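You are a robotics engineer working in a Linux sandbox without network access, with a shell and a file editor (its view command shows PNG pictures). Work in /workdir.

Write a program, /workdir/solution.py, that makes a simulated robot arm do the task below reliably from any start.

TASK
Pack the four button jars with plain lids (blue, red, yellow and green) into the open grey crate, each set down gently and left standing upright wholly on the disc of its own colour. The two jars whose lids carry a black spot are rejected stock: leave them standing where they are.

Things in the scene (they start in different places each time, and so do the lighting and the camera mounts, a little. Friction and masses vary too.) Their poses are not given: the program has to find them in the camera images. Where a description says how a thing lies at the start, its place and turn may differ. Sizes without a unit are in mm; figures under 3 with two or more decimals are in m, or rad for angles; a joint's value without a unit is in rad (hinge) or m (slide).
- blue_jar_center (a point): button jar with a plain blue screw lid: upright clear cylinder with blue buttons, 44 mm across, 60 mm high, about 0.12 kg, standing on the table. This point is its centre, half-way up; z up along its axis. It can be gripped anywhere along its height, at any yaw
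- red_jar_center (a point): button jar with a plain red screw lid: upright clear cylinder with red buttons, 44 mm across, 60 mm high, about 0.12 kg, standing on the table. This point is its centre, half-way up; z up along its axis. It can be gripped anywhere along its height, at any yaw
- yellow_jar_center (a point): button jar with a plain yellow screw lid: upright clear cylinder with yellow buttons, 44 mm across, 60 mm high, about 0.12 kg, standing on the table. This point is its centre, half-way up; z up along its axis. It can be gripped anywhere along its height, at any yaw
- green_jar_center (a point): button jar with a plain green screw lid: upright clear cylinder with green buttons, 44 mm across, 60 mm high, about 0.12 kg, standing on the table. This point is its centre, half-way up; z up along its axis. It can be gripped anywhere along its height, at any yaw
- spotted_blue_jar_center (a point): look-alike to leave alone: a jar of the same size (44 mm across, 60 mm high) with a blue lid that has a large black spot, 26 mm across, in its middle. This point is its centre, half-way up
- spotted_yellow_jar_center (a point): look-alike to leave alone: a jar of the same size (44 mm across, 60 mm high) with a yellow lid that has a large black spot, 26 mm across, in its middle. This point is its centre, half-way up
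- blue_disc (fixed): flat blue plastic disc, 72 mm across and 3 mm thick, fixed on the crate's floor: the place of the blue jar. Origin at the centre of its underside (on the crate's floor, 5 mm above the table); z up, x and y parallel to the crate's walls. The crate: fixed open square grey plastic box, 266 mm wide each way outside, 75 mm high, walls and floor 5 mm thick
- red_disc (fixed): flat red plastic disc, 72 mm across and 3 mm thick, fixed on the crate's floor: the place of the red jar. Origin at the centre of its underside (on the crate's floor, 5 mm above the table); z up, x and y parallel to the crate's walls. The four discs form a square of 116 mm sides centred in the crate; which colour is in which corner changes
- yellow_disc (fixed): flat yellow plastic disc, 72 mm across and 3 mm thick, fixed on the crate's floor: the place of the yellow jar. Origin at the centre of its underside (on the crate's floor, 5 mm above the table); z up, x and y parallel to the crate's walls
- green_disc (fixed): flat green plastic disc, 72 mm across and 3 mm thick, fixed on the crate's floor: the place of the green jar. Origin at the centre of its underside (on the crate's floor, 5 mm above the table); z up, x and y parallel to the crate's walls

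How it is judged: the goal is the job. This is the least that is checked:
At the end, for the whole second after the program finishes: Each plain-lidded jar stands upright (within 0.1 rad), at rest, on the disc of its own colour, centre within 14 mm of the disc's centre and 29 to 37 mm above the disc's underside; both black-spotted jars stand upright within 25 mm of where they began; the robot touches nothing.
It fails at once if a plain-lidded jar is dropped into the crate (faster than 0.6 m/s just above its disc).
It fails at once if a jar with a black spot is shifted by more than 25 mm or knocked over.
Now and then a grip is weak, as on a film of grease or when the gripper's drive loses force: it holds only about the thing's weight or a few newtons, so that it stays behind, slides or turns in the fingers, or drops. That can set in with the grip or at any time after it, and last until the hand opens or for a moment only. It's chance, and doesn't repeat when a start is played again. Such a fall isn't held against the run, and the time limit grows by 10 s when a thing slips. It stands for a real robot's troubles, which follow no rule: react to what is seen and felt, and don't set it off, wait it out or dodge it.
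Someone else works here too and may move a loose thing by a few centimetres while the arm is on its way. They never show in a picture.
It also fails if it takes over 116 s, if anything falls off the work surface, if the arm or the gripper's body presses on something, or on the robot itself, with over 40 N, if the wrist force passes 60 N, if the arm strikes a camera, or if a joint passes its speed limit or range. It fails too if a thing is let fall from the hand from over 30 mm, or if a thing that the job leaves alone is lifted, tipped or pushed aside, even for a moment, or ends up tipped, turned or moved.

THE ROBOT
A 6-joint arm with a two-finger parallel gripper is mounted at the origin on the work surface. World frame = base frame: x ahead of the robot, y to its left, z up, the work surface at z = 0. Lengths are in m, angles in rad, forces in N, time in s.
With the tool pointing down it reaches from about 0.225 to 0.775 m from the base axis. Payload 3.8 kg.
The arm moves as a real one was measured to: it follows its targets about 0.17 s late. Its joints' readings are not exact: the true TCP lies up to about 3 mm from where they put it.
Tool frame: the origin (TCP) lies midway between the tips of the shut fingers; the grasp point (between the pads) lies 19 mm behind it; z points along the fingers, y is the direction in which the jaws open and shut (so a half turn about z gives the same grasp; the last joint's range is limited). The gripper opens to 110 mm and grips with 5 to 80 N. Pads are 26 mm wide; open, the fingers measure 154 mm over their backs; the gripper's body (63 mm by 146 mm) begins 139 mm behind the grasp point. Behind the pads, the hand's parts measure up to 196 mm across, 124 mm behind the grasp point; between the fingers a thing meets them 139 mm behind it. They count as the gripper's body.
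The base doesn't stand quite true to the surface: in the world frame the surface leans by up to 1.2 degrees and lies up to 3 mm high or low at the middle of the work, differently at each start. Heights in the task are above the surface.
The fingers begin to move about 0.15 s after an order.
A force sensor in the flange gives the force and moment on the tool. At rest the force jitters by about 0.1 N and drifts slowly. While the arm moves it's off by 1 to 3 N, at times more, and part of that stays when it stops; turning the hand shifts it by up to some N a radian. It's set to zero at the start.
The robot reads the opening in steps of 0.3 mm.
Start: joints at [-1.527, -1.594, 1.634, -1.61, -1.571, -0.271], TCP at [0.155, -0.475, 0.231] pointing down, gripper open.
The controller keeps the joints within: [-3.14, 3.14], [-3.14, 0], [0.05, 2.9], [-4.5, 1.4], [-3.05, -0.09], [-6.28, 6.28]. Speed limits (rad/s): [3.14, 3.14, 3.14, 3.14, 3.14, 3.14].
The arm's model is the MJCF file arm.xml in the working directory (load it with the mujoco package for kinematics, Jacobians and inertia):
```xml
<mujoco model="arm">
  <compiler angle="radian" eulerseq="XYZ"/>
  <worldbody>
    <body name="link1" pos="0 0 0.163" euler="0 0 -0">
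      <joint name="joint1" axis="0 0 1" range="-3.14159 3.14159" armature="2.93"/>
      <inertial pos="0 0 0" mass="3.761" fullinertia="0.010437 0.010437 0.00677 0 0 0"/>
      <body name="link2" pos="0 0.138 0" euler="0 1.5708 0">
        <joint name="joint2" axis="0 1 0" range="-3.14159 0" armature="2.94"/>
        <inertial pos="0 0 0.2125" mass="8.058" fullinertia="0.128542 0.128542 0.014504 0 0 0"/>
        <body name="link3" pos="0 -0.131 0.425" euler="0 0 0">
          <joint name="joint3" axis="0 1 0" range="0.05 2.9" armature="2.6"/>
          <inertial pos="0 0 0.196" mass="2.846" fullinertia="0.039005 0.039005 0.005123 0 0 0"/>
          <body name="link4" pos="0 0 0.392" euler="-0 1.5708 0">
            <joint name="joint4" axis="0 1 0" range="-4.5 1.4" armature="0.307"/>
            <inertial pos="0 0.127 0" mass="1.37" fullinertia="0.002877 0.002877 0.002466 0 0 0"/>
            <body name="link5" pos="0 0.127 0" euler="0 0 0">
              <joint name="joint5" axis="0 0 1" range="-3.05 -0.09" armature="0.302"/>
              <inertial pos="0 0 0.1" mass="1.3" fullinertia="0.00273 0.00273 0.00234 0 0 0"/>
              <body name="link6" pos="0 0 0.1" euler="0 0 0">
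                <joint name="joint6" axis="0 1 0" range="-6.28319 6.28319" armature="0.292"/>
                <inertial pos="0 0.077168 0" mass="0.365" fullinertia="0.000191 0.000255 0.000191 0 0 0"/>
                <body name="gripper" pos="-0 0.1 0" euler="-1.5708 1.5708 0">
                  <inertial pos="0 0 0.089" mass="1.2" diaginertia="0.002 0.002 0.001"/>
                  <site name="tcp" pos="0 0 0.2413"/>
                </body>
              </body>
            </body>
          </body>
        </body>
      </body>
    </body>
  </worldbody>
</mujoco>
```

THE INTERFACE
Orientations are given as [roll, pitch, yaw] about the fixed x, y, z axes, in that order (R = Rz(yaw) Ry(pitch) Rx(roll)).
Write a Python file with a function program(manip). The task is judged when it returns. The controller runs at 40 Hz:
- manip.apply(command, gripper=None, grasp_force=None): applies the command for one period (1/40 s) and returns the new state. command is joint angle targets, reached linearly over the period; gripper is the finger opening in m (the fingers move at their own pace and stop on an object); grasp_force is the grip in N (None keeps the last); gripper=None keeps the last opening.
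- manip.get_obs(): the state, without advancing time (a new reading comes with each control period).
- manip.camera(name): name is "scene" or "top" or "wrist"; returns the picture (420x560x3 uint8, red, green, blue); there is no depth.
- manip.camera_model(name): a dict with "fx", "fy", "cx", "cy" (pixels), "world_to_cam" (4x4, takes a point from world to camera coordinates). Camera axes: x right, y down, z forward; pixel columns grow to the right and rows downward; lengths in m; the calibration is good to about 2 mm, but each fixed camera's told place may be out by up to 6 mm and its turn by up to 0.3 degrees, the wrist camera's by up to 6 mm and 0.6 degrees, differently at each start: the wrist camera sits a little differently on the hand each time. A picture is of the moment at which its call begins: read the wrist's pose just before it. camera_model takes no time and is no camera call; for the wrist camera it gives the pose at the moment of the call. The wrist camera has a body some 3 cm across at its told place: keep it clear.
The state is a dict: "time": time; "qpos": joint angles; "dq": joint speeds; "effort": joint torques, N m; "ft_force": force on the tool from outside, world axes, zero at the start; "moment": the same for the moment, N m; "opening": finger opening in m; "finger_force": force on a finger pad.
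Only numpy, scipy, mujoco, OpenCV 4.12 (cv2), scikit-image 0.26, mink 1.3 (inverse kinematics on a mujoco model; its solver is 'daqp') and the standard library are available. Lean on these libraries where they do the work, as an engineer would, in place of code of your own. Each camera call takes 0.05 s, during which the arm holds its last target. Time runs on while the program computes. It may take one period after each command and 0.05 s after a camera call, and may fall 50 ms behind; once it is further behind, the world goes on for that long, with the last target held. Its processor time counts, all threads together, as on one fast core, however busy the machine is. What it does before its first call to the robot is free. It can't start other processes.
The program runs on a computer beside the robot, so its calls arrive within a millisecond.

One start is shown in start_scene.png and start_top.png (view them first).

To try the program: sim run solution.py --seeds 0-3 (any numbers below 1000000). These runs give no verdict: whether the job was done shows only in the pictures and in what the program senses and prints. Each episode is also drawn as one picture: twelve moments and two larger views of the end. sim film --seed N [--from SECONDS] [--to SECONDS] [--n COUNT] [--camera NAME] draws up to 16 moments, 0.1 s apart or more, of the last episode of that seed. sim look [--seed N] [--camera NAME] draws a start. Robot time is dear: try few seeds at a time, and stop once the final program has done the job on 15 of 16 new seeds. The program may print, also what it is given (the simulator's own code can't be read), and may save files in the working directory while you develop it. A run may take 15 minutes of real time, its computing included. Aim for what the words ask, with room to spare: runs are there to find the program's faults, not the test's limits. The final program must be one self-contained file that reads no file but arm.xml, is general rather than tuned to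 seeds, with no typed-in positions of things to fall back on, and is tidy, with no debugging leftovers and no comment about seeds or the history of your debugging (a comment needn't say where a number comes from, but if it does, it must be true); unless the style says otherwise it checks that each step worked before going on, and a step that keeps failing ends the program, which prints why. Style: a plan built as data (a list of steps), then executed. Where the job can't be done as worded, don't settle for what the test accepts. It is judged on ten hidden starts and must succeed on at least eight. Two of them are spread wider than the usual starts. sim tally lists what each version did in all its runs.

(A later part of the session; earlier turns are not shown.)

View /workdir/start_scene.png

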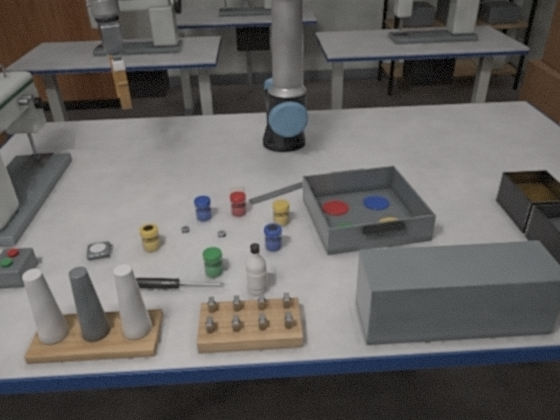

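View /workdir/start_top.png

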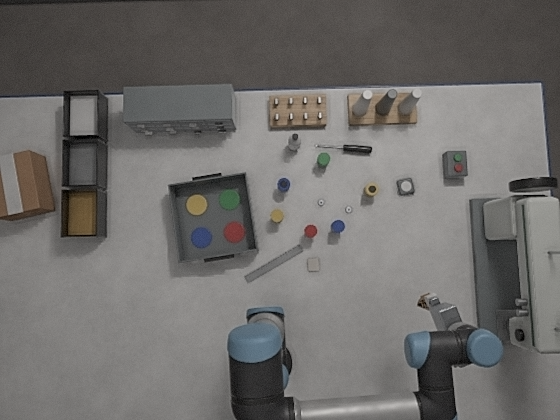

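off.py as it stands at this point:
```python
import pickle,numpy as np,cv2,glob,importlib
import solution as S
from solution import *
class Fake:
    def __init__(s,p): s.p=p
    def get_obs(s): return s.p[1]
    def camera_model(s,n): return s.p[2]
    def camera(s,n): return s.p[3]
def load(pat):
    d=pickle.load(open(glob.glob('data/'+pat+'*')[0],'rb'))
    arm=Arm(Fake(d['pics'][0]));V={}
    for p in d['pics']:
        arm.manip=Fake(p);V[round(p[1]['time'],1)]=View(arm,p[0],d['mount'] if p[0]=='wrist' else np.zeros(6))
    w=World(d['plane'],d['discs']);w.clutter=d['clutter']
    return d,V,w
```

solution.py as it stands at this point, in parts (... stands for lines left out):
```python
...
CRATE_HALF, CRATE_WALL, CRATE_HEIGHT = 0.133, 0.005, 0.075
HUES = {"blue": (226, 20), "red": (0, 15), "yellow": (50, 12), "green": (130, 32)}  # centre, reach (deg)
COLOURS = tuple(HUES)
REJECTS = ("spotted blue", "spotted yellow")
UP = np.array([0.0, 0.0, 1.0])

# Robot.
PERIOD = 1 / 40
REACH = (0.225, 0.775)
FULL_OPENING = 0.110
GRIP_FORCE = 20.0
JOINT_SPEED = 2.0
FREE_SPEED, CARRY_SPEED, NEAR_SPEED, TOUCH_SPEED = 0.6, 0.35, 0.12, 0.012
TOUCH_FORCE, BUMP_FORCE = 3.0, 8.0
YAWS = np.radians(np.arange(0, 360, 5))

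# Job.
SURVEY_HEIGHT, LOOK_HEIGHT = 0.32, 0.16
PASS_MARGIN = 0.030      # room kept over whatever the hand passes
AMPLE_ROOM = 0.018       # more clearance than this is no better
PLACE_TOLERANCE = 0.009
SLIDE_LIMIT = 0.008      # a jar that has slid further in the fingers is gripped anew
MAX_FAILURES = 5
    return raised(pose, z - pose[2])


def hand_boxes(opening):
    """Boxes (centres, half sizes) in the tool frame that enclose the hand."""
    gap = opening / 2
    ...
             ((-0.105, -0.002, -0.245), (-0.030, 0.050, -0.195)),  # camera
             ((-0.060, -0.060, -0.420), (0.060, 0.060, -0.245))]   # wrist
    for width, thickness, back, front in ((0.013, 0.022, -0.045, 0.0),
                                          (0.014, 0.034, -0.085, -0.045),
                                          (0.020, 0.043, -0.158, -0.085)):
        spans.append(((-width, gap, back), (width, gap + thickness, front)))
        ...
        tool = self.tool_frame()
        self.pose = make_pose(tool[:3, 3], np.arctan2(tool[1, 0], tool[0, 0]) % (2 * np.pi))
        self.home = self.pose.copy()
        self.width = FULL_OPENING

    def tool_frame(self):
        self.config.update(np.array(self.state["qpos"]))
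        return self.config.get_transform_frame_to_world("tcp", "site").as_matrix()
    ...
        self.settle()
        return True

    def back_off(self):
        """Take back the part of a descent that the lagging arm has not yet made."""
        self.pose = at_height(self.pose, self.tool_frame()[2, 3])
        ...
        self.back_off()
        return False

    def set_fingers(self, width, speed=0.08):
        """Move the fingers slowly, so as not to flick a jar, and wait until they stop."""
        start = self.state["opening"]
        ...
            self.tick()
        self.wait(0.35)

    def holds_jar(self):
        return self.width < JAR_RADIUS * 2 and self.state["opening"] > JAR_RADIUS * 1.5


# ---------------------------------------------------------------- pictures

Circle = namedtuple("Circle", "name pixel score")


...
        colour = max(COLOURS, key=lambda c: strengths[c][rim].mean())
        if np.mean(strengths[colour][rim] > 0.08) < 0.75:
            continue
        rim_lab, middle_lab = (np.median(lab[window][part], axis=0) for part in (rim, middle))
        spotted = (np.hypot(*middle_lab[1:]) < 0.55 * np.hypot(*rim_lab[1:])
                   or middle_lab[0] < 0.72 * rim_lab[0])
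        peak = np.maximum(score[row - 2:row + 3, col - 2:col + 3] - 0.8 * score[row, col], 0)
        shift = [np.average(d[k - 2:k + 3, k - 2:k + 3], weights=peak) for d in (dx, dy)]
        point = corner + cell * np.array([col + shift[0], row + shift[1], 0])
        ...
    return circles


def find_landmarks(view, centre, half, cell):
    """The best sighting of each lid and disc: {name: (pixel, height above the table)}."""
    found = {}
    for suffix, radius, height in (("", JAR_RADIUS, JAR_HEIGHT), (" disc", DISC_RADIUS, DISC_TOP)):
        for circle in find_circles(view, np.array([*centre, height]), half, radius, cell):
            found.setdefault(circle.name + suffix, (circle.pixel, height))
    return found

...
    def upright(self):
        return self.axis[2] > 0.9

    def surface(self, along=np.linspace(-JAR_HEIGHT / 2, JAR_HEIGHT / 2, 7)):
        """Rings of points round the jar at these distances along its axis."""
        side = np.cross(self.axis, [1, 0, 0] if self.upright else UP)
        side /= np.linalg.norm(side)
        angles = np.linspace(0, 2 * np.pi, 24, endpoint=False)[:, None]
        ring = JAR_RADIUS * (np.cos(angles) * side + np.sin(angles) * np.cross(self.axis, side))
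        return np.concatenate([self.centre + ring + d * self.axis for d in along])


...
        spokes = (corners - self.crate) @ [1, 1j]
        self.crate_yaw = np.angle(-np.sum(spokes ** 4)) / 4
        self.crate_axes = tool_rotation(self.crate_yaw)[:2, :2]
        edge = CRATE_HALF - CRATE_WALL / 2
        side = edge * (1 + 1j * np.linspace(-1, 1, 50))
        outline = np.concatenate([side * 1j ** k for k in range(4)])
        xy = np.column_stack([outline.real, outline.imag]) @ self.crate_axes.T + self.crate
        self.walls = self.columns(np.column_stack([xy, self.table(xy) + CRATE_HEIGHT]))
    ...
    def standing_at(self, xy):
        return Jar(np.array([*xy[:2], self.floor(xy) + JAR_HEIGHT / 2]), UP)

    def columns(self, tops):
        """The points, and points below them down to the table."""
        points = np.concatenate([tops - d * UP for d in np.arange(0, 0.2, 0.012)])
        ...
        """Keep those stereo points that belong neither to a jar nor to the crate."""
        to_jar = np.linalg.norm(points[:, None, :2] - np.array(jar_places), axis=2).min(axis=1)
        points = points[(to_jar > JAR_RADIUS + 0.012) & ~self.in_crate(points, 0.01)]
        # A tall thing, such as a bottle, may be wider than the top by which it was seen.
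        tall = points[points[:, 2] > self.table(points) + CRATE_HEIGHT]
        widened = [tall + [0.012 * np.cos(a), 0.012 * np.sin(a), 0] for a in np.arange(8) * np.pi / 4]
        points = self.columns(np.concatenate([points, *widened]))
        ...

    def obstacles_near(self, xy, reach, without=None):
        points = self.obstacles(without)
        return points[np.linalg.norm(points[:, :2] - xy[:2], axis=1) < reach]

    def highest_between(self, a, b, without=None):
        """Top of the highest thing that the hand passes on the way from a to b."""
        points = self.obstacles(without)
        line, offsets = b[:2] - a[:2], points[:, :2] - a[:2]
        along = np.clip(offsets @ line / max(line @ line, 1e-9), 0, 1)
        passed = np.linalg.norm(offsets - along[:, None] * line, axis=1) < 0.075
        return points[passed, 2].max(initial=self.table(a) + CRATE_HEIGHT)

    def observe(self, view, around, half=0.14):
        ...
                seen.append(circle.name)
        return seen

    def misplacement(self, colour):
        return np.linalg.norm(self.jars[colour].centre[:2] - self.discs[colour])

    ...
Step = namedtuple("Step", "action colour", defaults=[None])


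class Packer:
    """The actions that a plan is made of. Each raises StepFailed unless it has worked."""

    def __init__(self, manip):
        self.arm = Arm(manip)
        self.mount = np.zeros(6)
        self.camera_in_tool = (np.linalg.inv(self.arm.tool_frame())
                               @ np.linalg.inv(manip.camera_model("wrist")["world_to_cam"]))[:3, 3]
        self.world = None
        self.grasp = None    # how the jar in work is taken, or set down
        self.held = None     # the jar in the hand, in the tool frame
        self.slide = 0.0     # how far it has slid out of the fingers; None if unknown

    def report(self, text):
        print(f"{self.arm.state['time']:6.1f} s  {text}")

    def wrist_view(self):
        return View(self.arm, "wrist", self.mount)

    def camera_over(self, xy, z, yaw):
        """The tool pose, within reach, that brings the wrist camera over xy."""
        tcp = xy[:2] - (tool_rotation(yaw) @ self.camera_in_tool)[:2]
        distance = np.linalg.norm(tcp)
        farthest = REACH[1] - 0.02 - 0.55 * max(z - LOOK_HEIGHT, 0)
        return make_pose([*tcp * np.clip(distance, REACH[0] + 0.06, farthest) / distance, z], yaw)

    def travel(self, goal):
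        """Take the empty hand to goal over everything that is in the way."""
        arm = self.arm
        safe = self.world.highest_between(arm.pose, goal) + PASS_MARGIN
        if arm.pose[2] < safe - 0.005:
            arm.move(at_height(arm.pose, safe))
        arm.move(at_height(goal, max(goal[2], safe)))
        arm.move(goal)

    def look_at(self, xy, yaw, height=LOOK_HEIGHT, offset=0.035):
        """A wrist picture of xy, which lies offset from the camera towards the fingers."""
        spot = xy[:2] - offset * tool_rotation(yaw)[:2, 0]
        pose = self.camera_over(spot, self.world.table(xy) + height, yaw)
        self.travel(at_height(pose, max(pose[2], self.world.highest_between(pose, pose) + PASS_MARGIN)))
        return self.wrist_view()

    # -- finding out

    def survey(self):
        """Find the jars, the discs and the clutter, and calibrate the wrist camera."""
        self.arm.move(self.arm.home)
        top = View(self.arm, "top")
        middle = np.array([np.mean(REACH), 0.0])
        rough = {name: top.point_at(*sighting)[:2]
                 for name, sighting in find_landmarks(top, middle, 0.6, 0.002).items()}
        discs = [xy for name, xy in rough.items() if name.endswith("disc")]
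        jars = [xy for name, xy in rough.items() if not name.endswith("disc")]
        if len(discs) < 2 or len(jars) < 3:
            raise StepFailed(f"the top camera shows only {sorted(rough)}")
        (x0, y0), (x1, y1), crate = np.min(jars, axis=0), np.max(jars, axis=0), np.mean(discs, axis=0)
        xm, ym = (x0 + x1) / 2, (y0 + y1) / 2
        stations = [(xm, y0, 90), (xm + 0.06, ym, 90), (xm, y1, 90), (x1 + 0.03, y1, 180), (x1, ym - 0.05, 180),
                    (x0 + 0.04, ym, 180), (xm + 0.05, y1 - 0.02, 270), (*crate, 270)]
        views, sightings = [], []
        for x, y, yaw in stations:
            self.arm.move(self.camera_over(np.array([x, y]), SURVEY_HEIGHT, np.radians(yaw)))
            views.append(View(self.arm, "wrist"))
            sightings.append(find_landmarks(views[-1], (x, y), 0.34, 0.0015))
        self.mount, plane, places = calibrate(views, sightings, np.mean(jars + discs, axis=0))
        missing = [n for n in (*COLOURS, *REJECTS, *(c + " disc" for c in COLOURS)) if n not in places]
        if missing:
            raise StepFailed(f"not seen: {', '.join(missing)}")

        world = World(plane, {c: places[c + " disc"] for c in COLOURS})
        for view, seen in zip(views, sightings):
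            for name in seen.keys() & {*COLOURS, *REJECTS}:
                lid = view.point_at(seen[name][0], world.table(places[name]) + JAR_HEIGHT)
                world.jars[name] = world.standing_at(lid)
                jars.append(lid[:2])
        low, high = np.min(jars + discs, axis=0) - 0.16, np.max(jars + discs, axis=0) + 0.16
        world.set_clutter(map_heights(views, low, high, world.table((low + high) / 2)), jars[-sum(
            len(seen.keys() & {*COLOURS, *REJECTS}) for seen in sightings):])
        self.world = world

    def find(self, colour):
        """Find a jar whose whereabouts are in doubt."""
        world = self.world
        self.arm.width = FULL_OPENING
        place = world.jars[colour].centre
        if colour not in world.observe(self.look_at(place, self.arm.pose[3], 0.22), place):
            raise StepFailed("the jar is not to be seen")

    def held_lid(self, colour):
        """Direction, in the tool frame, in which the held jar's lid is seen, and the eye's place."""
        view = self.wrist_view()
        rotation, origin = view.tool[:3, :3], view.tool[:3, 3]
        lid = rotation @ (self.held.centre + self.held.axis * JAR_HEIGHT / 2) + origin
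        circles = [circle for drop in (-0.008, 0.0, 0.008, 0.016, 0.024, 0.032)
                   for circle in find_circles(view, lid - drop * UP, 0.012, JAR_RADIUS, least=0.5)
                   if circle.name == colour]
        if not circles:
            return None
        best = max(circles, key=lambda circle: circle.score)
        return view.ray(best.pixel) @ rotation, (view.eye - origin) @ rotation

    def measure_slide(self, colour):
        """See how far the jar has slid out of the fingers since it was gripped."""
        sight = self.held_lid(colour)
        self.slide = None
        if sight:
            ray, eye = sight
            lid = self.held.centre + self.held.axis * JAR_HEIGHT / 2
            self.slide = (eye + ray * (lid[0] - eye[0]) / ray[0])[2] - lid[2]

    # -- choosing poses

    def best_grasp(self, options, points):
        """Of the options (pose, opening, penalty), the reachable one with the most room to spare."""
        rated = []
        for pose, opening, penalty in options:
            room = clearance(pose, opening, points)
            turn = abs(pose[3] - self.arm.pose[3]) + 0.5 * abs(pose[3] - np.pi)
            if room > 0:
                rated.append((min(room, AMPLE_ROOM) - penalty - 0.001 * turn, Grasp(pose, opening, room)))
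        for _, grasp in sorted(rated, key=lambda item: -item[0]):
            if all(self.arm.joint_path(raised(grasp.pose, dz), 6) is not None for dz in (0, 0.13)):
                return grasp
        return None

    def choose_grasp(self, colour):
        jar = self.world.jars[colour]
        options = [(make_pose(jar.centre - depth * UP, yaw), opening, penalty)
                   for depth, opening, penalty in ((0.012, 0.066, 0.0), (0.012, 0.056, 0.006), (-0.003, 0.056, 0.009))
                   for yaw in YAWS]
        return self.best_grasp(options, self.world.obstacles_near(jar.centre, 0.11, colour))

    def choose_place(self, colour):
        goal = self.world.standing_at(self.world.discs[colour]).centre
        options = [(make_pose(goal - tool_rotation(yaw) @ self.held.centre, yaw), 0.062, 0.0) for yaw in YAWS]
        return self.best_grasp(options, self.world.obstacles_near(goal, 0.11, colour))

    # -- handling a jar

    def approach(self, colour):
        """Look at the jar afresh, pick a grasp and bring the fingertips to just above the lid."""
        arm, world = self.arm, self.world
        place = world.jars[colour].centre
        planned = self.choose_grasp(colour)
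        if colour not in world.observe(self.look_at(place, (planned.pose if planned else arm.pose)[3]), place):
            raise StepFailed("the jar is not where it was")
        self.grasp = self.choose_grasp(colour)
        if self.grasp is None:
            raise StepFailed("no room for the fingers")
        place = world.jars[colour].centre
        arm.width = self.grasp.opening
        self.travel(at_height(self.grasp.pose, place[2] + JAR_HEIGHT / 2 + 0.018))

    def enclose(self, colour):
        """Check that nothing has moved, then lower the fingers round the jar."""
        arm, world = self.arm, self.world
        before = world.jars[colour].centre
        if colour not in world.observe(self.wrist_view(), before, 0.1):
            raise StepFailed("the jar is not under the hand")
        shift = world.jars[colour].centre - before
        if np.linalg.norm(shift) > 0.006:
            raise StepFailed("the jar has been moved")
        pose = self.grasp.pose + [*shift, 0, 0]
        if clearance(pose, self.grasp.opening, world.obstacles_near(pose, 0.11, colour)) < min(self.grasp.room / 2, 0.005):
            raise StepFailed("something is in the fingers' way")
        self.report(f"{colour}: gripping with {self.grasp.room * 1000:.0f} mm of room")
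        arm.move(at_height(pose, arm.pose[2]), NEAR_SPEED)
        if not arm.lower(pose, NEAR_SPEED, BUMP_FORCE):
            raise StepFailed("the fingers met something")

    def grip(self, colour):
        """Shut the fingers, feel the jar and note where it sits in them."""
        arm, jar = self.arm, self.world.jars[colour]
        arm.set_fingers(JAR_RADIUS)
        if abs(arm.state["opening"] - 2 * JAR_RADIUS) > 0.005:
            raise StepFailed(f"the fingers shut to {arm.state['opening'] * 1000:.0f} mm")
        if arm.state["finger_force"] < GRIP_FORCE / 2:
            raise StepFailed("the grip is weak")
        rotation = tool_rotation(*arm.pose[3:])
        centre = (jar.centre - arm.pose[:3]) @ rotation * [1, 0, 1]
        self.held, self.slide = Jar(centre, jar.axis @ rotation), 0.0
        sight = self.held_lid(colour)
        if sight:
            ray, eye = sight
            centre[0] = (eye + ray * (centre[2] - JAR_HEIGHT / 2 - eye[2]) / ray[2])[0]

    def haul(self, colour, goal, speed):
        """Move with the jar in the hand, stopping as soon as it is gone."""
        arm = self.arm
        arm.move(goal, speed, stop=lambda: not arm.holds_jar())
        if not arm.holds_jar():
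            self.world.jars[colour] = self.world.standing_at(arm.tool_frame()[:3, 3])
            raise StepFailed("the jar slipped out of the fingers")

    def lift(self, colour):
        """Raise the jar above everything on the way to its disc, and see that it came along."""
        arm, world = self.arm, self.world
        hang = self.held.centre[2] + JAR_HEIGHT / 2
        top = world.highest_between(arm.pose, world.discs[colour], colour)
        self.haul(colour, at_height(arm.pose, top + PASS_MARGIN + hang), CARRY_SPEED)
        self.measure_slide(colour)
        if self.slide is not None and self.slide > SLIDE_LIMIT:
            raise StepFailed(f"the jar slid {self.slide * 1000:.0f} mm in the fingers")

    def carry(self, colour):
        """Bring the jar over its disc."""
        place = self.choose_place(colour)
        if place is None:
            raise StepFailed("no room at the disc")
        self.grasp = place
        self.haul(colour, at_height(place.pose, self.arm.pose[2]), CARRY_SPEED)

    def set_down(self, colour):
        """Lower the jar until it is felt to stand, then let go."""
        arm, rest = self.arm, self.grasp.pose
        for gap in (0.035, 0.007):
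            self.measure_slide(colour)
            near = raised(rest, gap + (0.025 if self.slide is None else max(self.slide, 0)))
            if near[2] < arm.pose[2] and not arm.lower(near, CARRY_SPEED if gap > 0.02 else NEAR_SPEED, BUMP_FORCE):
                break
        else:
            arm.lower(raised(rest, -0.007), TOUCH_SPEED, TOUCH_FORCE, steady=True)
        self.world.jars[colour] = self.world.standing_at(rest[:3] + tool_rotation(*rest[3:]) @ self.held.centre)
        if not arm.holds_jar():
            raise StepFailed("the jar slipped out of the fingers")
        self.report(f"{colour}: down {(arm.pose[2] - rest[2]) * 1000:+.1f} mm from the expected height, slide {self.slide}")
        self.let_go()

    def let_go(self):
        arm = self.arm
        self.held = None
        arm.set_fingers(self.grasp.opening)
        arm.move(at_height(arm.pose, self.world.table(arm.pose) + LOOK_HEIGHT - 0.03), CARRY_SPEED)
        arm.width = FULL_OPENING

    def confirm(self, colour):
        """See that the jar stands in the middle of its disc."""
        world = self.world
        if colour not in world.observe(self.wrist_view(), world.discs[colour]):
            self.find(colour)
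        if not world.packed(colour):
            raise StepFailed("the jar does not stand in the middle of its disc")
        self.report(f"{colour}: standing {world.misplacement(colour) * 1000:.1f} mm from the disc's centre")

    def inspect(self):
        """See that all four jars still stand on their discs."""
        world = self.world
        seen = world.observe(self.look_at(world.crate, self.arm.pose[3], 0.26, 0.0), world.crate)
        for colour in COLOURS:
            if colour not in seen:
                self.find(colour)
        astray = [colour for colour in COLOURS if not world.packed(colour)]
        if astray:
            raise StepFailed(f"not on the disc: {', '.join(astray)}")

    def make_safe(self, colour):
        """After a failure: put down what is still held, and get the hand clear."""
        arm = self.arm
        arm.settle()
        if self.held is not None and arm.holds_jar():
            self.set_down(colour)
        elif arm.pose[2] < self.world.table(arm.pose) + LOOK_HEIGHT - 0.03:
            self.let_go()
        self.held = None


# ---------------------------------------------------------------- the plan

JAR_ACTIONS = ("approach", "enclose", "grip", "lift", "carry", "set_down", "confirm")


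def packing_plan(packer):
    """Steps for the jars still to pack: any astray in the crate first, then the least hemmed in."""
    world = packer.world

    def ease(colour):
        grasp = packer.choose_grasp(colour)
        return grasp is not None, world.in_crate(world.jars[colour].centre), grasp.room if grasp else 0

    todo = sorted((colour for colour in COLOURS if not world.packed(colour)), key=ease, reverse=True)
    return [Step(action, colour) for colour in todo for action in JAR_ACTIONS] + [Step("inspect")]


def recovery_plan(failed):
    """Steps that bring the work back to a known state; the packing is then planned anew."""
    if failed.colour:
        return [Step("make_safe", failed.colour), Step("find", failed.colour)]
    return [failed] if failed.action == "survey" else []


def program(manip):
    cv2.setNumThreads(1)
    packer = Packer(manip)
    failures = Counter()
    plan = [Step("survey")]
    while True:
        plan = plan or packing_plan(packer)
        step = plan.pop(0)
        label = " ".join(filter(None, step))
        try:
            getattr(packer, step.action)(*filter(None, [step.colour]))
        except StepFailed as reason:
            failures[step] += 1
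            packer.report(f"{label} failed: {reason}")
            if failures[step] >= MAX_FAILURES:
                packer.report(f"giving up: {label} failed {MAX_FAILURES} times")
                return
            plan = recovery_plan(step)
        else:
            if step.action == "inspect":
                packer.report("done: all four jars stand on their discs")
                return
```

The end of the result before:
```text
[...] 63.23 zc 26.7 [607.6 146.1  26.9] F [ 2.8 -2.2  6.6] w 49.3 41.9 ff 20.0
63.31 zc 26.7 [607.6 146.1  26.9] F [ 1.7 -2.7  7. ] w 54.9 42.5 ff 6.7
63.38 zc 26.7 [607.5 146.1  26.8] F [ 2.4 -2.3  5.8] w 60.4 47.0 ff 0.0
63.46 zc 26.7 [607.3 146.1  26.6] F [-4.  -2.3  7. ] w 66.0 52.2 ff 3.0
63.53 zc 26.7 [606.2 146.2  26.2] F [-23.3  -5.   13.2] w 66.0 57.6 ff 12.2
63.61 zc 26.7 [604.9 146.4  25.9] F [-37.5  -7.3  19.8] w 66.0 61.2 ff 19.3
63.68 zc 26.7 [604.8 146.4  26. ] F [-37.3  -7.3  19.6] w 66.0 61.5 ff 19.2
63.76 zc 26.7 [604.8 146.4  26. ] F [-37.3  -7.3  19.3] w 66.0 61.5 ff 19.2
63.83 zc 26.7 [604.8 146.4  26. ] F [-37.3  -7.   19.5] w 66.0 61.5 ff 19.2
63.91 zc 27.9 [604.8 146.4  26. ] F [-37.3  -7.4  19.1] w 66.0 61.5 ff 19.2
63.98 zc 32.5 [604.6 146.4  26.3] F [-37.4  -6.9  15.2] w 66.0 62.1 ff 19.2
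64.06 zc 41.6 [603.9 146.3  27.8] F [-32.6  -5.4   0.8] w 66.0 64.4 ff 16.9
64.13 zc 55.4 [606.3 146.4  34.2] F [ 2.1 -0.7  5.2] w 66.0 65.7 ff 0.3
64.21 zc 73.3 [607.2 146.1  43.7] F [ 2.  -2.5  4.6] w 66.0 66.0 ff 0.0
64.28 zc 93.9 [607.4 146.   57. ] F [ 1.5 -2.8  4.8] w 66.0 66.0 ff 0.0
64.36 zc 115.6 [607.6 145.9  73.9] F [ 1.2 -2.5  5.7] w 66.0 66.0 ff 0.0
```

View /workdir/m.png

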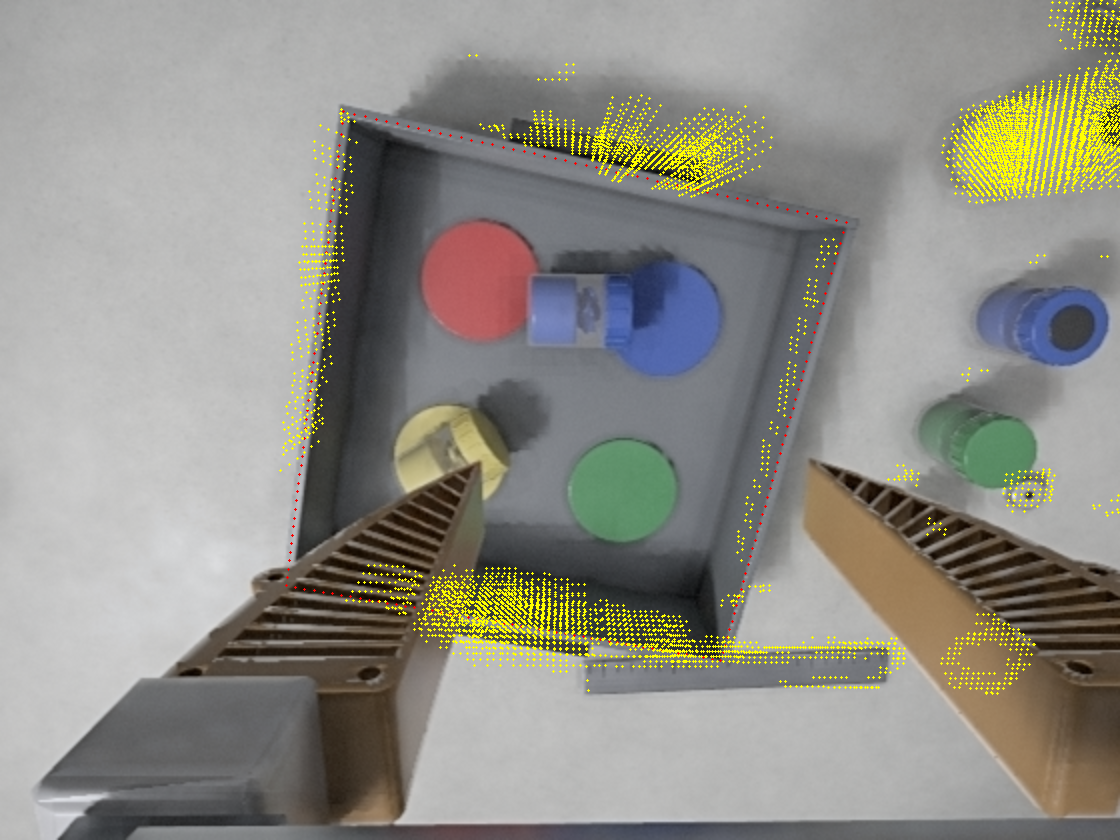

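```bash
cd /workdir; cat > edit.py <<'E'
s=open('solution.py').read()
def rep(a,b):
    global s
    assert s.count(a)==1,(s.count(a),a); s=s.replace(a,b)
def between(a,b,new):
    global s
    i=s.index(a);j=s.index(b,i) if b else len(s); s=s[:i]+new+s[j:]
rep("GRIP_FORCE = 20.0","GRIP_FORCE = 16.0")
rep("0.6, 0.35, 0.12, 0.012","0.6, 0.35, 0.12, 0.012")
rep("""PASS_MARGIN = 0.030      # room kept over whatever the hand passes
AMPLE_ROOM = 0.018       # more clearance than this is no better
""","""PASS_MARGIN = 0.032      # room kept over whatever the hand passes
LEAST_ROOM = 0.002       # clearance that a grasp needs
AMPLE_ROOM = 0.018       # more clearance than this is no better
""")
rep("(0.014, 0.034, -0.085, -0.045)","(0.016, 0.040, -0.085, -0.045)")
rep('''def hand_boxes(''','''def wrist_centre(pose):
    return pose[:3] - WRIST_TO_TCP * tool_rotation(*pose[3:])[:, 2]


def hand_boxes(''')
rep("FULL_OPENING = 0.110\n","WRIST_TO_TCP = 0.341\nWRIST_NEAREST = 0.28     # to the base axis; any nearer and the arm folds up on itself\nFULL_OPENING = 0.110\n")
rep("""        self.width = FULL_OPENING

    def tool_frame""","""        self.width = FULL_OPENING  # the opening ordered
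        self.gripped = None        # the opening at which the fingers shut on a jar

    def tool_frame""")
between("    def back_off","    def set_fingers",'''    def halt(self):
        """Take back the part of an up or down move that the lagging arm has not yet made."""
        self.pose = at_height(self.pose, self.tool_frame()[2, 3])
        self.target = np.array(self.state["qpos"])
        self.wait(0.25)

    def lower(self, goal, speed, force, steady=False):
        """Descend to goal. Returns False if something pushed back with that force or the jar fell."""
        readings = []
        for _ in range(3):
            self.tick()
            readings.append(self.state["ft_force"][2])
        rest = np.mean(readings)

        def stop():
            readings.append(self.state["ft_force"][2])
            return min(readings[-2:]) - rest > force or readings[-1] - rest > 2 * force or self.lost_jar()

        if self.move(goal, speed, stop, steady) and not stop():
            return True
        self.halt()
        return False

''')
between("    def holds_jar","\n\n# ---------------------------------------------------------------- pictures",'''    def lost_jar(self):
        return self.gripped is not None and self.state["opening"] < self.gripped - 0.006

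    def grip_is_weak(self):
        return self.state["finger_force"] < 0.7 * GRIP_FORCE
''')
rep("""        rim_lab, middle_lab = (np.median(lab[window][part], axis=0) for part in (rim, middle))
        spotted = (np.hypot(*middle_lab[1:]) < 0.55 * np.hypot(*rim_lab[1:])
                   or middle_lab[0] < 0.72 * rim_lab[0])
""","""        spotted = np.median(strengths[colour][middle]) < 0.5 * np.median(strengths[colour][rim])
""")
rep('''def find_landmarks(view, centre, half, cell):''','''def find_lying(view, colour, centre, half, hidden):
    """The best match to a jar on its side, with its axis at centre's height and within half of it.

    From above it shows a strong lid, a pale gap and then the buttons. Pixels in the mask
    hidden are ignored. Returns (pixel, heading of the lid) or None.
    """
    strength = colour_strength(view.image, colour) * ~hidden
    headings = np.radians(np.arange(0, 360, 10))
    for cell, least in ((0.002, 0.6), (0.001, 0.72)):
        k = int(0.04 / cell)
        size = 2 * (int(half / cell) + k) + 1
        corner = centre - np.array([1, 1, 0]) * (size // 2) * cell
        flat = view.flatten(strength, corner, cell, (size, size))
        dy, dx = np.mgrid[-k:k + 1, -k:k + 1] * cell
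        best = (least, None, None)
        for heading in headings:
            along = dx * np.cos(heading) + dy * np.sin(heading)
            across = np.abs(dy * np.cos(heading) - dx * np.sin(heading))
            inside = (np.abs(along) < JAR_HEIGHT / 2 + 0.001) & (across < JAR_RADIUS + 0.001)
            pattern = np.select([across > JAR_RADIUS, along > 0.016, (along < -0.002) & (along > -0.029)
                                 & (across < 0.019), (along < 0.012) & (along > -0.004) & (across < 0.013)],
                                [0.2, 1.0, 0.7, 0.4], 0.1)
            pattern = cv2.GaussianBlur(pattern, (0, 0), 0.001 / cell)
            pattern = (pattern - pattern[inside].mean()) / pattern[inside].std() * inside / inside.sum()
            mean, square = (cv2.filter2D(layer, -1, inside / inside.sum()) for layer in (flat, flat ** 2))
            match = cv2.filter2D(flat, -1, pattern) / np.sqrt(np.maximum(square - mean ** 2, 0.05 ** 2))
            _, score, _, (col, row) = cv2.minMaxLoc(match[k:-k, k:-k])
            if score > best[0]:
                best = (score, corner + cell * np.array([col + k, row + k, 0]), heading)
        _, centre, heading = best
        if centre is None:
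            return None
        half, headings = 0.008, heading + np.radians(np.arange(-12, 13, 2))
    return view.project(centre), heading


def find_landmarks(view, centre):''')
rep("half, radius, cell):\n            found","0.34, radius, 0.0015):\n            found")
rep("""        edge = CRATE_HALF - CRATE_WALL / 2
        side = edge * (1 + 1j * np.linspace(-1, 1, 50))
""","""        side = np.outer([CRATE_HALF - CRATE_WALL, CRATE_HALF], 1 + 1j * np.linspace(-1, 1, 50)).ravel()
""")
rep("""    def columns(self""","""    def lying_at(self, xy, heading):
        return Jar(np.array([*xy[:2], self.floor(xy) + JAR_RADIUS]), tool_rotation(heading)[:, 0])

    def columns(self""")
rep("""        # A tall thing, such""","""        handles = self.in_crate(points, 0.025)
        points[handles, 2] = np.minimum(points[handles, 2], self.table(points[handles]) + CRATE_HEIGHT)
        # A tall thing, such""")
rep("self.table(points) + CRATE_HEIGHT]","self.table(points) + CRATE_HEIGHT + 0.01]")
rep('''    def highest_between(self, a, b, without=None):
        """Top of the highest thing that the hand passes on the way from a to b."""''','''    def passing_height(self, a, b, reach=0.1, without=None):
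        """A height that clears everything within reach of the line from a to b."""''')
rep("axis=1) < 0.075\n        return points[passed, 2].max(initial=self.table(a) + CRATE_HEIGHT)","axis=1) < reach\n        return points[passed, 2].max(initial=self.table(a) + CRATE_HEIGHT) + PASS_MARGIN")
rep('''    def misplacement(''','''    def locate(self, view, colour, half=0.14):
        """Update one jar, standing or fallen, from a wrist picture; returns whether it was seen."""
        around = self.jars[colour].centre
        if colour in self.observe(view, around, half):
            return True
        hidden = (view.unobstructed() == 0).astype(np.uint8)
        for name in REJECTS:
            cv2.fillConvexPoly(hidden, cv2.convexHull(view.project(self.jars[name].surface()).astype(np.int32)), 1)
        level = self.lying_at(around, 0).centre
        match = find_lying(view, colour, level, half, hidden > 0)
        if match:
            pixel, heading = match
            rough = view.point_at(pixel, level[2])
            self.jars[colour] = self.lying_at(view.point_at(pixel, self.floor(rough) + JAR_RADIUS), heading)
        return bool(match)

    def stray_patches(self, view, colour):
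        """Jar-sized patches of the colour in a top picture that no disc or reject accounts for."""
        patches = (colour_strength(view.image, colour) > 0.18).astype(np.uint8)
        _, _, stats, pixels = cv2.connectedComponentsWithStats(cv2.dilate(patches, np.ones((3, 3))))
        pixel_area = (view.eye[2] / view.intrinsics[0, 0]) ** 2
        known = np.array([self.discs[colour]] + [self.jars[name].centre[:2] for name in REJECTS])
        places = [view.point_at(pixel, JAR_RADIUS)[:2] for pixel, area in zip(pixels, stats[:, cv2.CC_STAT_AREA])
                  if 0.3 < area * pixel_area / (2 * JAR_RADIUS * JAR_HEIGHT) < 2]
        return [xy for xy in places
                if REACH[0] < np.linalg.norm(xy) < REACH[1] + 0.03
                and np.linalg.norm(known - xy, axis=1).min() > 0.03]

    def misplacement(''')
between("class Packer:",None,'''class Packer:
    """The actions that a plan is made of. Each raises StepFailed unless it has worked."""

    def __init__(self, manip):
        self.arm = Arm(manip)
        self.mount = np.zeros(6)
        self.camera_in_tool = (np.linalg.inv(self.arm.tool_frame())
                               @ np.linalg.inv(manip.camera_model("wrist")["world_to_cam"]))[:3, 3]
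        self.world = None
        self.pick = None     # the grasp with which the jar in work is taken
        self.place = None    # the grasp with which it is set down
        self.held = None     # the jar in the hand, in the tool frame

    def report(self, text):
        print(f"{self.arm.state['time']:6.1f} s  {text}")

    def wrist_view(self):
        return View(self.arm, "wrist", self.mount)

    def camera_over(self, xy, z, yaw, tilt=0.0):
        """The tool pose, within reach, from which the wrist camera looks along the fingers at xy."""
        rotation = tool_rotation(yaw, tilt)
        eye = rotation @ self.camera_in_tool
        pose = make_pose([*(xy[:2] - eye[:2] - rotation[:2, 2] * (z + eye[2]) / np.cos(tilt)), z], yaw, tilt)
        wrist = wrist_centre(pose)
        distance = np.linalg.norm(wrist[:2])
        farthest = REACH[1] - 0.01 - 0.55 * max(z - LOOK_HEIGHT, 0)
        pose[:2] += wrist[:2] * (np.clip(distance, WRIST_NEAREST + 0.04, farthest) / distance - 1)
        return pose

    def travel(self, goal):
        """Take the empty hand to goal over everything that is in the way."""
        arm = self.arm
        safe = self.world.passing_height(arm.pose, goal)
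        if arm.pose[2] < safe - 0.005:
            arm.move(at_height(arm.pose, safe))
        arm.move(at_height(goal, max(goal[2], safe)))
        arm.move(goal)

    def look_at(self, xy, yaw, height=LOOK_HEIGHT, offset=0.03):
        """A wrist picture of xy, which lies offset from the camera towards the fingers."""
        spot = xy[:2] - offset * tool_rotation(yaw)[:2, 0]
        pose = self.camera_over(spot, self.world.table(xy) + height, yaw)
        self.travel(at_height(pose, max(pose[2], self.world.passing_height(pose, pose))))
        return self.wrist_view()

    # -- finding out

    def survey(self):
        """Find the jars, the discs and the clutter, and calibrate the wrist camera."""
        self.arm.move(self.arm.home)
        top = View(self.arm, "top")
        jars, discs = ([top.point_at(circle.pixel, height)[:2] for circle in
                        find_circles(top, np.array([np.mean(REACH), 0, height]), 0.6, radius, 0.002)]
                       for radius, height in ((JAR_RADIUS, JAR_HEIGHT), (DISC_RADIUS, DISC_TOP)))
        if len(jars) < 3 or len(discs) < 2:
            raise StepFailed(f"the top camera shows only {len(jars)} jars and {len(discs)} discs")
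        (x0, y0), (x1, y1), crate = np.min(jars, axis=0), np.max(jars, axis=0), np.mean(discs, axis=0)
        xm, ym = (x0 + x1) / 2, (y0 + y1) / 2
        # Place looked at, yaw and tilt: turning and leaning the hand is what reveals the mount's error.
        stations = [(xm, y0, 90, 0), (xm + 0.06, ym, 90, 0), (xm, y1, 90, 15),
                    (x1 + 0.03, y1, 180, -20), (x1, ym - 0.05, 180, 0), (x0 + 0.04, ym, 180, 15),
                    (xm + 0.05, y1 - 0.02, 270, 0), (*crate, 270, 0)]
        views, sightings = [], []
        for x, y, *angles in stations:
            self.arm.move(self.camera_over(np.array([x, y]), SURVEY_HEIGHT, *np.radians(angles)))
            views.append(View(self.arm, "wrist"))
            sightings.append(find_landmarks(views[-1], (x, y)))
        self.mount, plane, places = calibrate(views, sightings, np.mean(jars + discs, axis=0))
        missing = [n for n in (*COLOURS, *REJECTS, *(c + " disc" for c in COLOURS)) if n not in places]
        if missing:
            raise StepFailed(f"not seen: {', '.join(missing)}")

        world = World(plane, {colour: places[colour + " disc"] for colour in COLOURS})
        lids = []
        for view, seen in zip(views, sightings):
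            for name in seen.keys() & {*COLOURS, *REJECTS}:
                lids.append(view.point_at(seen[name][0], world.table(places[name]) + JAR_HEIGHT)[:2])
                world.jars[name] = world.standing_at(lids[-1])
        low, high = np.min(lids + discs, axis=0) - 0.16, np.max(lids + discs, axis=0) + 0.16
        world.set_clutter(map_heights(views, low, high, world.table((low + high) / 2)), lids)
        self.world = world

    def search_views(self, colour):
        """Wrist pictures that range ever wider round the place where a jar was last known."""
        arm, world = self.arm, self.world
        place, yaw = world.jars[colour].centre, arm.pose[3]
        yield self.look_at(place, yaw, 0.22, 0.0)
        yield self.look_at(place, yaw + np.copysign(np.pi / 2, np.pi - yaw), 0.28, -0.03)
        self.travel(arm.home)
        patches = world.stray_patches(View(arm, "top"), colour)
        for xy in sorted(patches, key=lambda xy: np.linalg.norm(xy - place[:2]))[:2] + [world.crate]:
            world.jars[colour] = world.standing_at(xy)
            yield self.look_at(xy, np.pi, 0.26, 0.0)

    def find(self, colour):
        """Find a jar whose whereabouts are in doubt."""
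        world = self.world
        if colour in world.observe(self.wrist_view(), world.jars[colour].centre):
            return
        if not any(world.locate(view, colour, 0.28) for view in self.search_views(colour)):
            raise StepFailed("the jar is not to be seen")
        jar = world.jars[colour]
        self.report(f"{colour}: found {'standing' if jar.upright else 'on its side'} at {jar.centre[:2].round(3)}")

    def held_lid(self, colour):
        """Line of sight (eye, ray) in the tool frame to the lid of a jar held straight, or None."""
        if self.held.axis[2] > -0.9:
            return None
        view = self.wrist_view()
        rotation, origin = view.tool[:3, :3], view.tool[:3, 3]
        circles = [circle for drop in np.arange(-0.008, 0.04, 0.008)
                   for circle in find_circles(view, rotation @ self.held.lid + origin - drop * UP,
                                              0.012, JAR_RADIUS, least=0.5)
                   if circle.name == colour]
        if not circles:
            return None
        best = max(circles, key=lambda circle: circle.score)
        return (view.eye - origin) @ rotation, view.ray(best.pixel) @ rotation

    def slide(self, colour):
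        """How far the jar has slid out of the fingers since it was gripped; None if that can't be seen."""
        sight = self.held_lid(colour)
        if sight is None:
            return None
        eye, ray = sight
        return (eye + ray * (self.held.lid[0] - eye[0]) / ray[0] - self.held.lid)[2]

    # -- choosing poses

    def ranked(self, options, colour):
        """Yield those options (pose, opening, penalty) that are free and in reach, the best first."""
        leaning = any(abs(pose[4]) > 0.1 for pose, _, _ in options)
        points = self.world.obstacles_near(options[0][0], 0.34 if leaning else 0.13, colour)
        rated = []
        for pose, opening, penalty in options:
            room = clearance(pose, opening, points)
            turn = abs(pose[3] - self.arm.pose[3]) + 0.5 * abs(pose[3] - np.pi)
            if room > LEAST_ROOM and np.linalg.norm(wrist_centre(pose)[:2]) > WRIST_NEAREST:
                rated.append((min(room, AMPLE_ROOM) - penalty - 0.001 * turn, Grasp(pose, opening, room)))
        for _, grasp in sorted(rated, key=lambda item: -item[0]):
            if all(self.arm.joint_path(raised(grasp.pose, dz), 6) is not None for dz in (0, 0.13)):
                yield grasp

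    def standing_grasp(self, jar, colour):
        """Straight down; where room is short, with the fingers less open or less deep."""
        ways = ((0.012, 0.066, 0.0), (0.012, 0.056, 0.006), (-0.003, 0.056, 0.009))
        return next(self.ranked([(make_pose(jar.centre - depth * UP, yaw), opening, penalty)
                                 for depth, opening, penalty in ways for yaw in YAWS], colour), None)

    def righting_grasp(self, jar, colour):
        """Leaning over a fallen jar's lid, so that a quarter turn of the hand stands it up."""
        options = []
        for lean in np.radians([45, 37, 53]):
            for yaw, tilt in ((jar.heading + np.pi, lean), (jar.heading, -lean)):
                tcp = jar.centre + 0.007 * tool_rotation(yaw, tilt)[:, 2]
                options += [(make_pose(tcp, yaw % (2 * np.pi), tilt), opening, penalty + 0.04 * abs(lean - np.pi / 4))
                            for opening, penalty in ((0.068, 0.0), (0.057, 0.007))]
        return next(self.ranked(options, colour), None)

    def shifting_grasp(self, jar, colour):
        """Straight down on a fallen jar, by its sides or its ends, to lay it where it can be righted."""
        options = [(make_pose(jar.centre - 0.009 * UP, (jar.heading + quarters * np.pi / 2) % (2 * np.pi)),
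                    (JAR_HEIGHT if quarters % 2 else 2 * JAR_RADIUS) + slack, penalty + 0.004 * (quarters % 2))
                   for quarters in range(4) for slack, penalty in ((0.022, 0.0), (0.012, 0.007))]
        return next(self.ranked(options, colour), None)

    def choose_pick(self, colour):
        jar = self.world.jars[colour]
        if jar.upright:
            return self.standing_grasp(jar, colour)
        return self.righting_grasp(jar, colour) or self.shifting_grasp(jar, colour)

    def choose_place(self, colour):
        """Stand the held jar on its disc or, if it is held crosswise, lay it there ready to be righted."""
        disc, held = self.world.discs[colour], self.held
        stands = held.axis[2] < -0.3
        tilt = np.arctan2(held.axis[0], -held.axis[2]) if stands else 0.0
        goal = (self.world.standing_at(disc) if stands else self.world.lying_at(disc, 0)).centre
        options = [(make_pose(goal - tool_rotation(yaw, tilt) @ held.centre, yaw, tilt), self.arm.gripped + 0.018, 0.0)
                   for yaw in YAWS[::3]]
        for grasp in self.ranked(options, colour):
            if stands or self.righting_grasp(held.moved(grasp.pose), colour):
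                return grasp
        return None

    # -- handling a jar

    def approach(self, colour):
        """Look at the jar afresh, choose a grasp and bring the fingertips to just above the jar."""
        arm, world = self.arm, self.world
        planned = self.choose_pick(colour)
        view = self.look_at(world.jars[colour].centre, (planned.pose if planned else arm.pose)[3])
        if not world.locate(view, colour):
            raise StepFailed("the jar is not where it was")
        self.pick = self.choose_pick(colour)
        if self.pick is None:
            raise StepFailed("no room for the fingers")
        arm.width = self.pick.opening
        self.travel(at_height(self.pick.pose, world.jars[colour].surface()[:, 2].max() + 0.02))

    def enclose(self, colour):
        """Check that nothing has moved, then lower the fingers round the jar."""
        arm, world = self.arm, self.world
        before, (pose, opening, room) = world.jars[colour], self.pick
        if before.upright:
            if colour not in world.observe(self.wrist_view(), before.centre, 0.1):
                raise StepFailed("the jar is not under the hand")
            shift = world.jars[colour].centre - before.centre
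            if np.linalg.norm(shift) > 0.006:
                raise StepFailed("the jar has been moved")
            pose = pose + [*shift, 0, 0]
            if clearance(pose, opening, world.obstacles_near(pose, 0.13, colour)) < min(room / 2, 0.005):
                raise StepFailed("something is in the fingers' way")
        self.report(f"{colour}: gripping with {room * 1000:.0f} mm of room")
        if not arm.lower(pose, NEAR_SPEED if before.upright else NEAR_SPEED / 3, BUMP_FORCE):
            raise StepFailed("the fingers met something")
        self.pick = Grasp(pose, opening, room)

    def grip(self, colour):
        """Shut the fingers, feel the jar and note where it sits in them."""
        arm, jar = self.arm, self.world.jars[colour]
        rotation = tool_rotation(*arm.pose[3:])
        held = Jar((jar.centre - arm.pose[:3]) @ rotation * [1, 0, 1], jar.axis @ rotation)
        width = JAR_HEIGHT if abs(held.axis[1]) > 0.5 else 2 * JAR_RADIUS
        arm.set_fingers(width - 0.022)
        if abs(arm.state["opening"] - width) > 0.006:
            raise StepFailed(f"the fingers shut to {arm.state['opening'] * 1000:.0f} mm")
        if arm.grip_is_weak():
            raise StepFailed("the grip is weak")
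        self.held, arm.gripped = held, arm.state["opening"]
        sight = self.held_lid(colour)
        if sight:
            eye, ray = sight
            held.centre[0] = (eye + ray * (held.lid[2] - eye[2]) / ray[2])[0]

    def check_hold(self, colour):
        """Fail if the jar has left the fingers; it is then looked for below the hand."""
        if self.arm.lost_jar():
            self.world.jars[colour] = self.world.standing_at(self.arm.tool_frame()[:3, 3])
            self.held = self.arm.gripped = None
            self.arm.width = self.pick.opening
            raise StepFailed("the jar slipped out of the fingers")

    def carrying_height(self, colour, to):
        hang = self.held.centre[2] + np.hypot(JAR_RADIUS, JAR_HEIGHT / 2)
        return self.world.passing_height(self.arm.pose, to, 0.07, colour) + hang

    def bring_over(self, colour, pose):
        """Carry the jar to above pose, stopping as soon as it is gone."""
        arm = self.arm
        if np.allclose(arm.pose, at_height(pose, arm.pose[2]), atol=0.002):
            return
        z = self.carrying_height(colour, pose)
        for goal in (arm.pose, pose) if arm.pose[2] < z - 0.005 else (pose,):
            arm.move(at_height(goal, z), CARRY_SPEED, arm.lost_jar)
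            self.check_hold(colour)

    def lift(self, colour):
        """Raise the jar above everything on the way to its disc, and see that it came along."""
        arm = self.arm
        self.place = self.choose_place(colour)
        if self.place is None:
            raise StepFailed("no room at the disc")
        firm = arm.move(at_height(arm.pose, self.carrying_height(colour, self.place.pose)), CARRY_SPEED,
                        lambda: arm.lost_jar() or arm.grip_is_weak())
        if not firm:
            arm.halt()
        self.check_hold(colour)
        if not firm:
            raise StepFailed("the grip has gone weak")
        slide = self.slide(colour)
        if slide is not None and slide > SLIDE_LIMIT:
            raise StepFailed(f"the jar slid {slide * 1000:.0f} mm in the fingers")

    def carry(self, colour):
        self.bring_over(colour, self.place.pose)

    def put(self, colour, grasp):
        """Lower the jar until it is felt to rest where grasp has it, then let go."""
        arm, rest = self.arm, grasp.pose
        slide = 0.0
        for gap, speed in ((0.05, CARRY_SPEED), (0.007, NEAR_SPEED)):
            seen = self.slide(colour)
            slide = max(slide, 0.018 if seen is None else seen)
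            near = raised(rest, max(gap, slide + 0.007))
            clear = near[2] > arm.pose[2] or arm.lower(near, speed, BUMP_FORCE)
            self.check_hold(colour)
            if not clear:
                arm.move(raised(arm.pose, 0.004), NEAR_SPEED)
                break
        felt = not arm.lower(raised(rest, -0.009), TOUCH_SPEED, TOUCH_FORCE, steady=True)
        self.check_hold(colour)
        height = arm.pose[2] - rest[2]
        if height > 0.012 + max(slide, self.slide(colour) or 0.0):
            raise StepFailed(f"the jar met something {height * 1000:.0f} mm too high")
        self.report(f"{colour}: {'touched down' if felt else 'no touch felt'} at {height * 1000:+.1f} mm")
        self.world.jars[colour] = self.held.moved(rest)
        self.let_go(grasp.opening)

    def set_down(self, colour):
        self.put(colour, self.place)

    def let_go(self, opening):
        """Open the fingers a little, rise clear of everything, and open them fully."""
        arm = self.arm
        self.held = arm.gripped = None
        if arm.state["opening"] < opening - 0.002:
            arm.set_fingers(opening)
        clear = max(self.world.table(arm.pose) + 0.13, self.world.passing_height(arm.pose, arm.pose))
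        arm.move(at_height(arm.pose, max(clear, arm.pose[2])), CARRY_SPEED)
        arm.width = FULL_OPENING

    def confirm(self, colour):
        """See that the jar stands in the middle of its disc."""
        world = self.world
        self.find(colour)
        if not world.packed(colour):
            raise StepFailed("the jar does not yet stand in the middle of its disc")
        self.report(f"{colour}: standing {world.misplacement(colour) * 1000:.1f} mm from the disc's centre")

    def inspect(self):
        """See that all four jars still stand on their discs."""
        world = self.world
        seen = world.observe(self.look_at(world.crate, self.arm.pose[3], 0.26, 0.0), world.crate)
        for colour in COLOURS:
            if colour not in seen:
                self.find(colour)
        astray = [colour for colour in COLOURS if not world.packed(colour)]
        if astray:
            raise StepFailed(f"not on the disc: {', '.join(astray)}")

    def make_safe(self, colour):
        """Put a jar that is still held back where it was taken, and get the hand clear."""
        if self.held:
            self.bring_over(colour, self.pick.pose)
            self.put(colour, self.pick)
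        elif self.pick:
            self.let_go(self.pick.opening)


# ---------------------------------------------------------------- the plan

JAR_ACTIONS = ("approach", "enclose", "grip", "lift", "carry", "set_down", "confirm")


def packing_plan(packer):
    """Steps for the jars still to pack: any astray in the crate first, then the least hemmed in."""
    world = packer.world

    def ease(colour):
        grasp, place = packer.choose_pick(colour), world.jars[colour].centre
        disc_free = all(np.linalg.norm(jar.centre[:2] - world.discs[colour]) > 2 * DISC_RADIUS
                        for name, jar in world.jars.items() if name != colour)
        return grasp is not None and disc_free, world.in_crate(place), grasp.room if grasp else 0

    todo = sorted((colour for colour in COLOURS if not world.packed(colour)), key=ease, reverse=True)
    return [Step(action, colour) for colour in todo for action in JAR_ACTIONS] + [Step("inspect")]


def recovery_plan(failed):
    """Steps that bring the work back to a known state; the packing is then planned anew."""
    if failed.action == "survey":
        return [failed]
    if failed.action in ("confirm", "inspect"):
        return []
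    return [Step("make_safe", failed.colour), Step("find", failed.colour)]


def program(manip):
    cv2.setNumThreads(1)
    packer = Packer(manip)
    failures = Counter()
    plan = [Step("survey")]
    while True:
        plan = plan or packing_plan(packer)
        step = plan.pop(0)
        action, *arguments = filter(None, step)
        try:
            getattr(packer, action)(*arguments)
        except StepFailed as reason:
            label = " ".join([action, *arguments])
            failures[step] += 1
            packer.report(f"{label} failed: {reason}")
            if failures[step] >= MAX_FAILURES:
                packer.report(f"giving up: {label} has failed {MAX_FAILURES} times")
                return
            plan = recovery_plan(step)
        else:
            if action == "inspect":
                packer.report("done: all four jars stand on their discs")
                return
''')
rep('''    def surface(self, along=np.linspace(-JAR_HEIGHT / 2, JAR_HEIGHT / 2, 7)):
        """Rings of points round the jar at these distances along its axis."""''','''    @property
    def heading(self):
        return np.arctan2(self.axis[1], self.axis[0])

    @property
    def lid(self):
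        return self.centre + self.axis * JAR_HEIGHT / 2

    def moved(self, pose):
        """Where this jar, given in the tool frame, is with the tool at pose."""
        rotation = tool_rotation(*pose[3:])
        return Jar(pose[:3] + rotation @ self.centre, rotation @ self.axis)

    def surface(self):
        """Rings of points round the jar."""''')
rep("for d in along])","for d in np.linspace(-0.5, 0.5, 7) * JAR_HEIGHT])")
open('solution.py','w').write(s)
E
python edit.py; cat > t5.py <<'E'
from off import *
import time
d,V,w=load('run001')
w.jars={'spotted blue':w.standing_at(np.array([.603,-.14])),'spotted yellow':w.standing_at(np.array([.459,-.071]))}
T={'yellow':(.5104,.2184),'red':(.42,-.34),'blue':(.607,.140),'green':(.53,-.11)}
for t in V:
  if t>20:
    for c in T:
        w.jars[c]=w.standing_at(np.array(T[c])+.03);t0=time.process_time()
        if t>71: print(c,w.stray_patches(V[t],c));continue
        if w.locate(V[t],c,.28): j=w.jars[c];print(t,c,j.centre.round(4),j.upright,np.degrees(j.heading).round(),round(time.process_time()-t0,2))
d,V,w2=load('run000');w2.jars=w.jars;n=0
for t in V:
  if t>1:
    for c in T:
        hid=V[t].unobstructed()==0
        m=find_lying(V[t],c,np.array([*V[t].eye[:2],.022]),.2,hid)
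        if m: print('false',t,c,V[t].point_at(m[0],.022).round(3),V[t].eye.round(2))
E
python t5.py
```

```text
30.1 yellow [0.5144 0.2145 0.034 ] False -58.0 0.72
46.4 red [ 0.42   -0.346   0.0164] False -88.0 0.7
46.4 green [ 0.5307 -0.1107  0.0283] True 0.0 0.07
48.4 red [ 0.42   -0.346   0.0164] False -88.0 0.76
67.0 blue [0.6077 0.1349 0.0294] False -92.0 0.75
67.0 green [ 0.5307 -0.1131  0.0282] True 0.0 0.07
69.0 yellow [0.5111 0.2179 0.0341] False -58.0 0.77
69.0 blue [0.608  0.1358 0.0294] False -90.0 0.83
yellow []
red [array([ 0.42234724, -0.34569255])]
blue []
green [array([ 0.53587648, -0.10997422])]
false 56.2 blue [0.593 0.061 0.022] [0.65 0.15 0.35]
false 69.4 green [0.479 0.083 0.022] [0.54 0.17 0.35]
```

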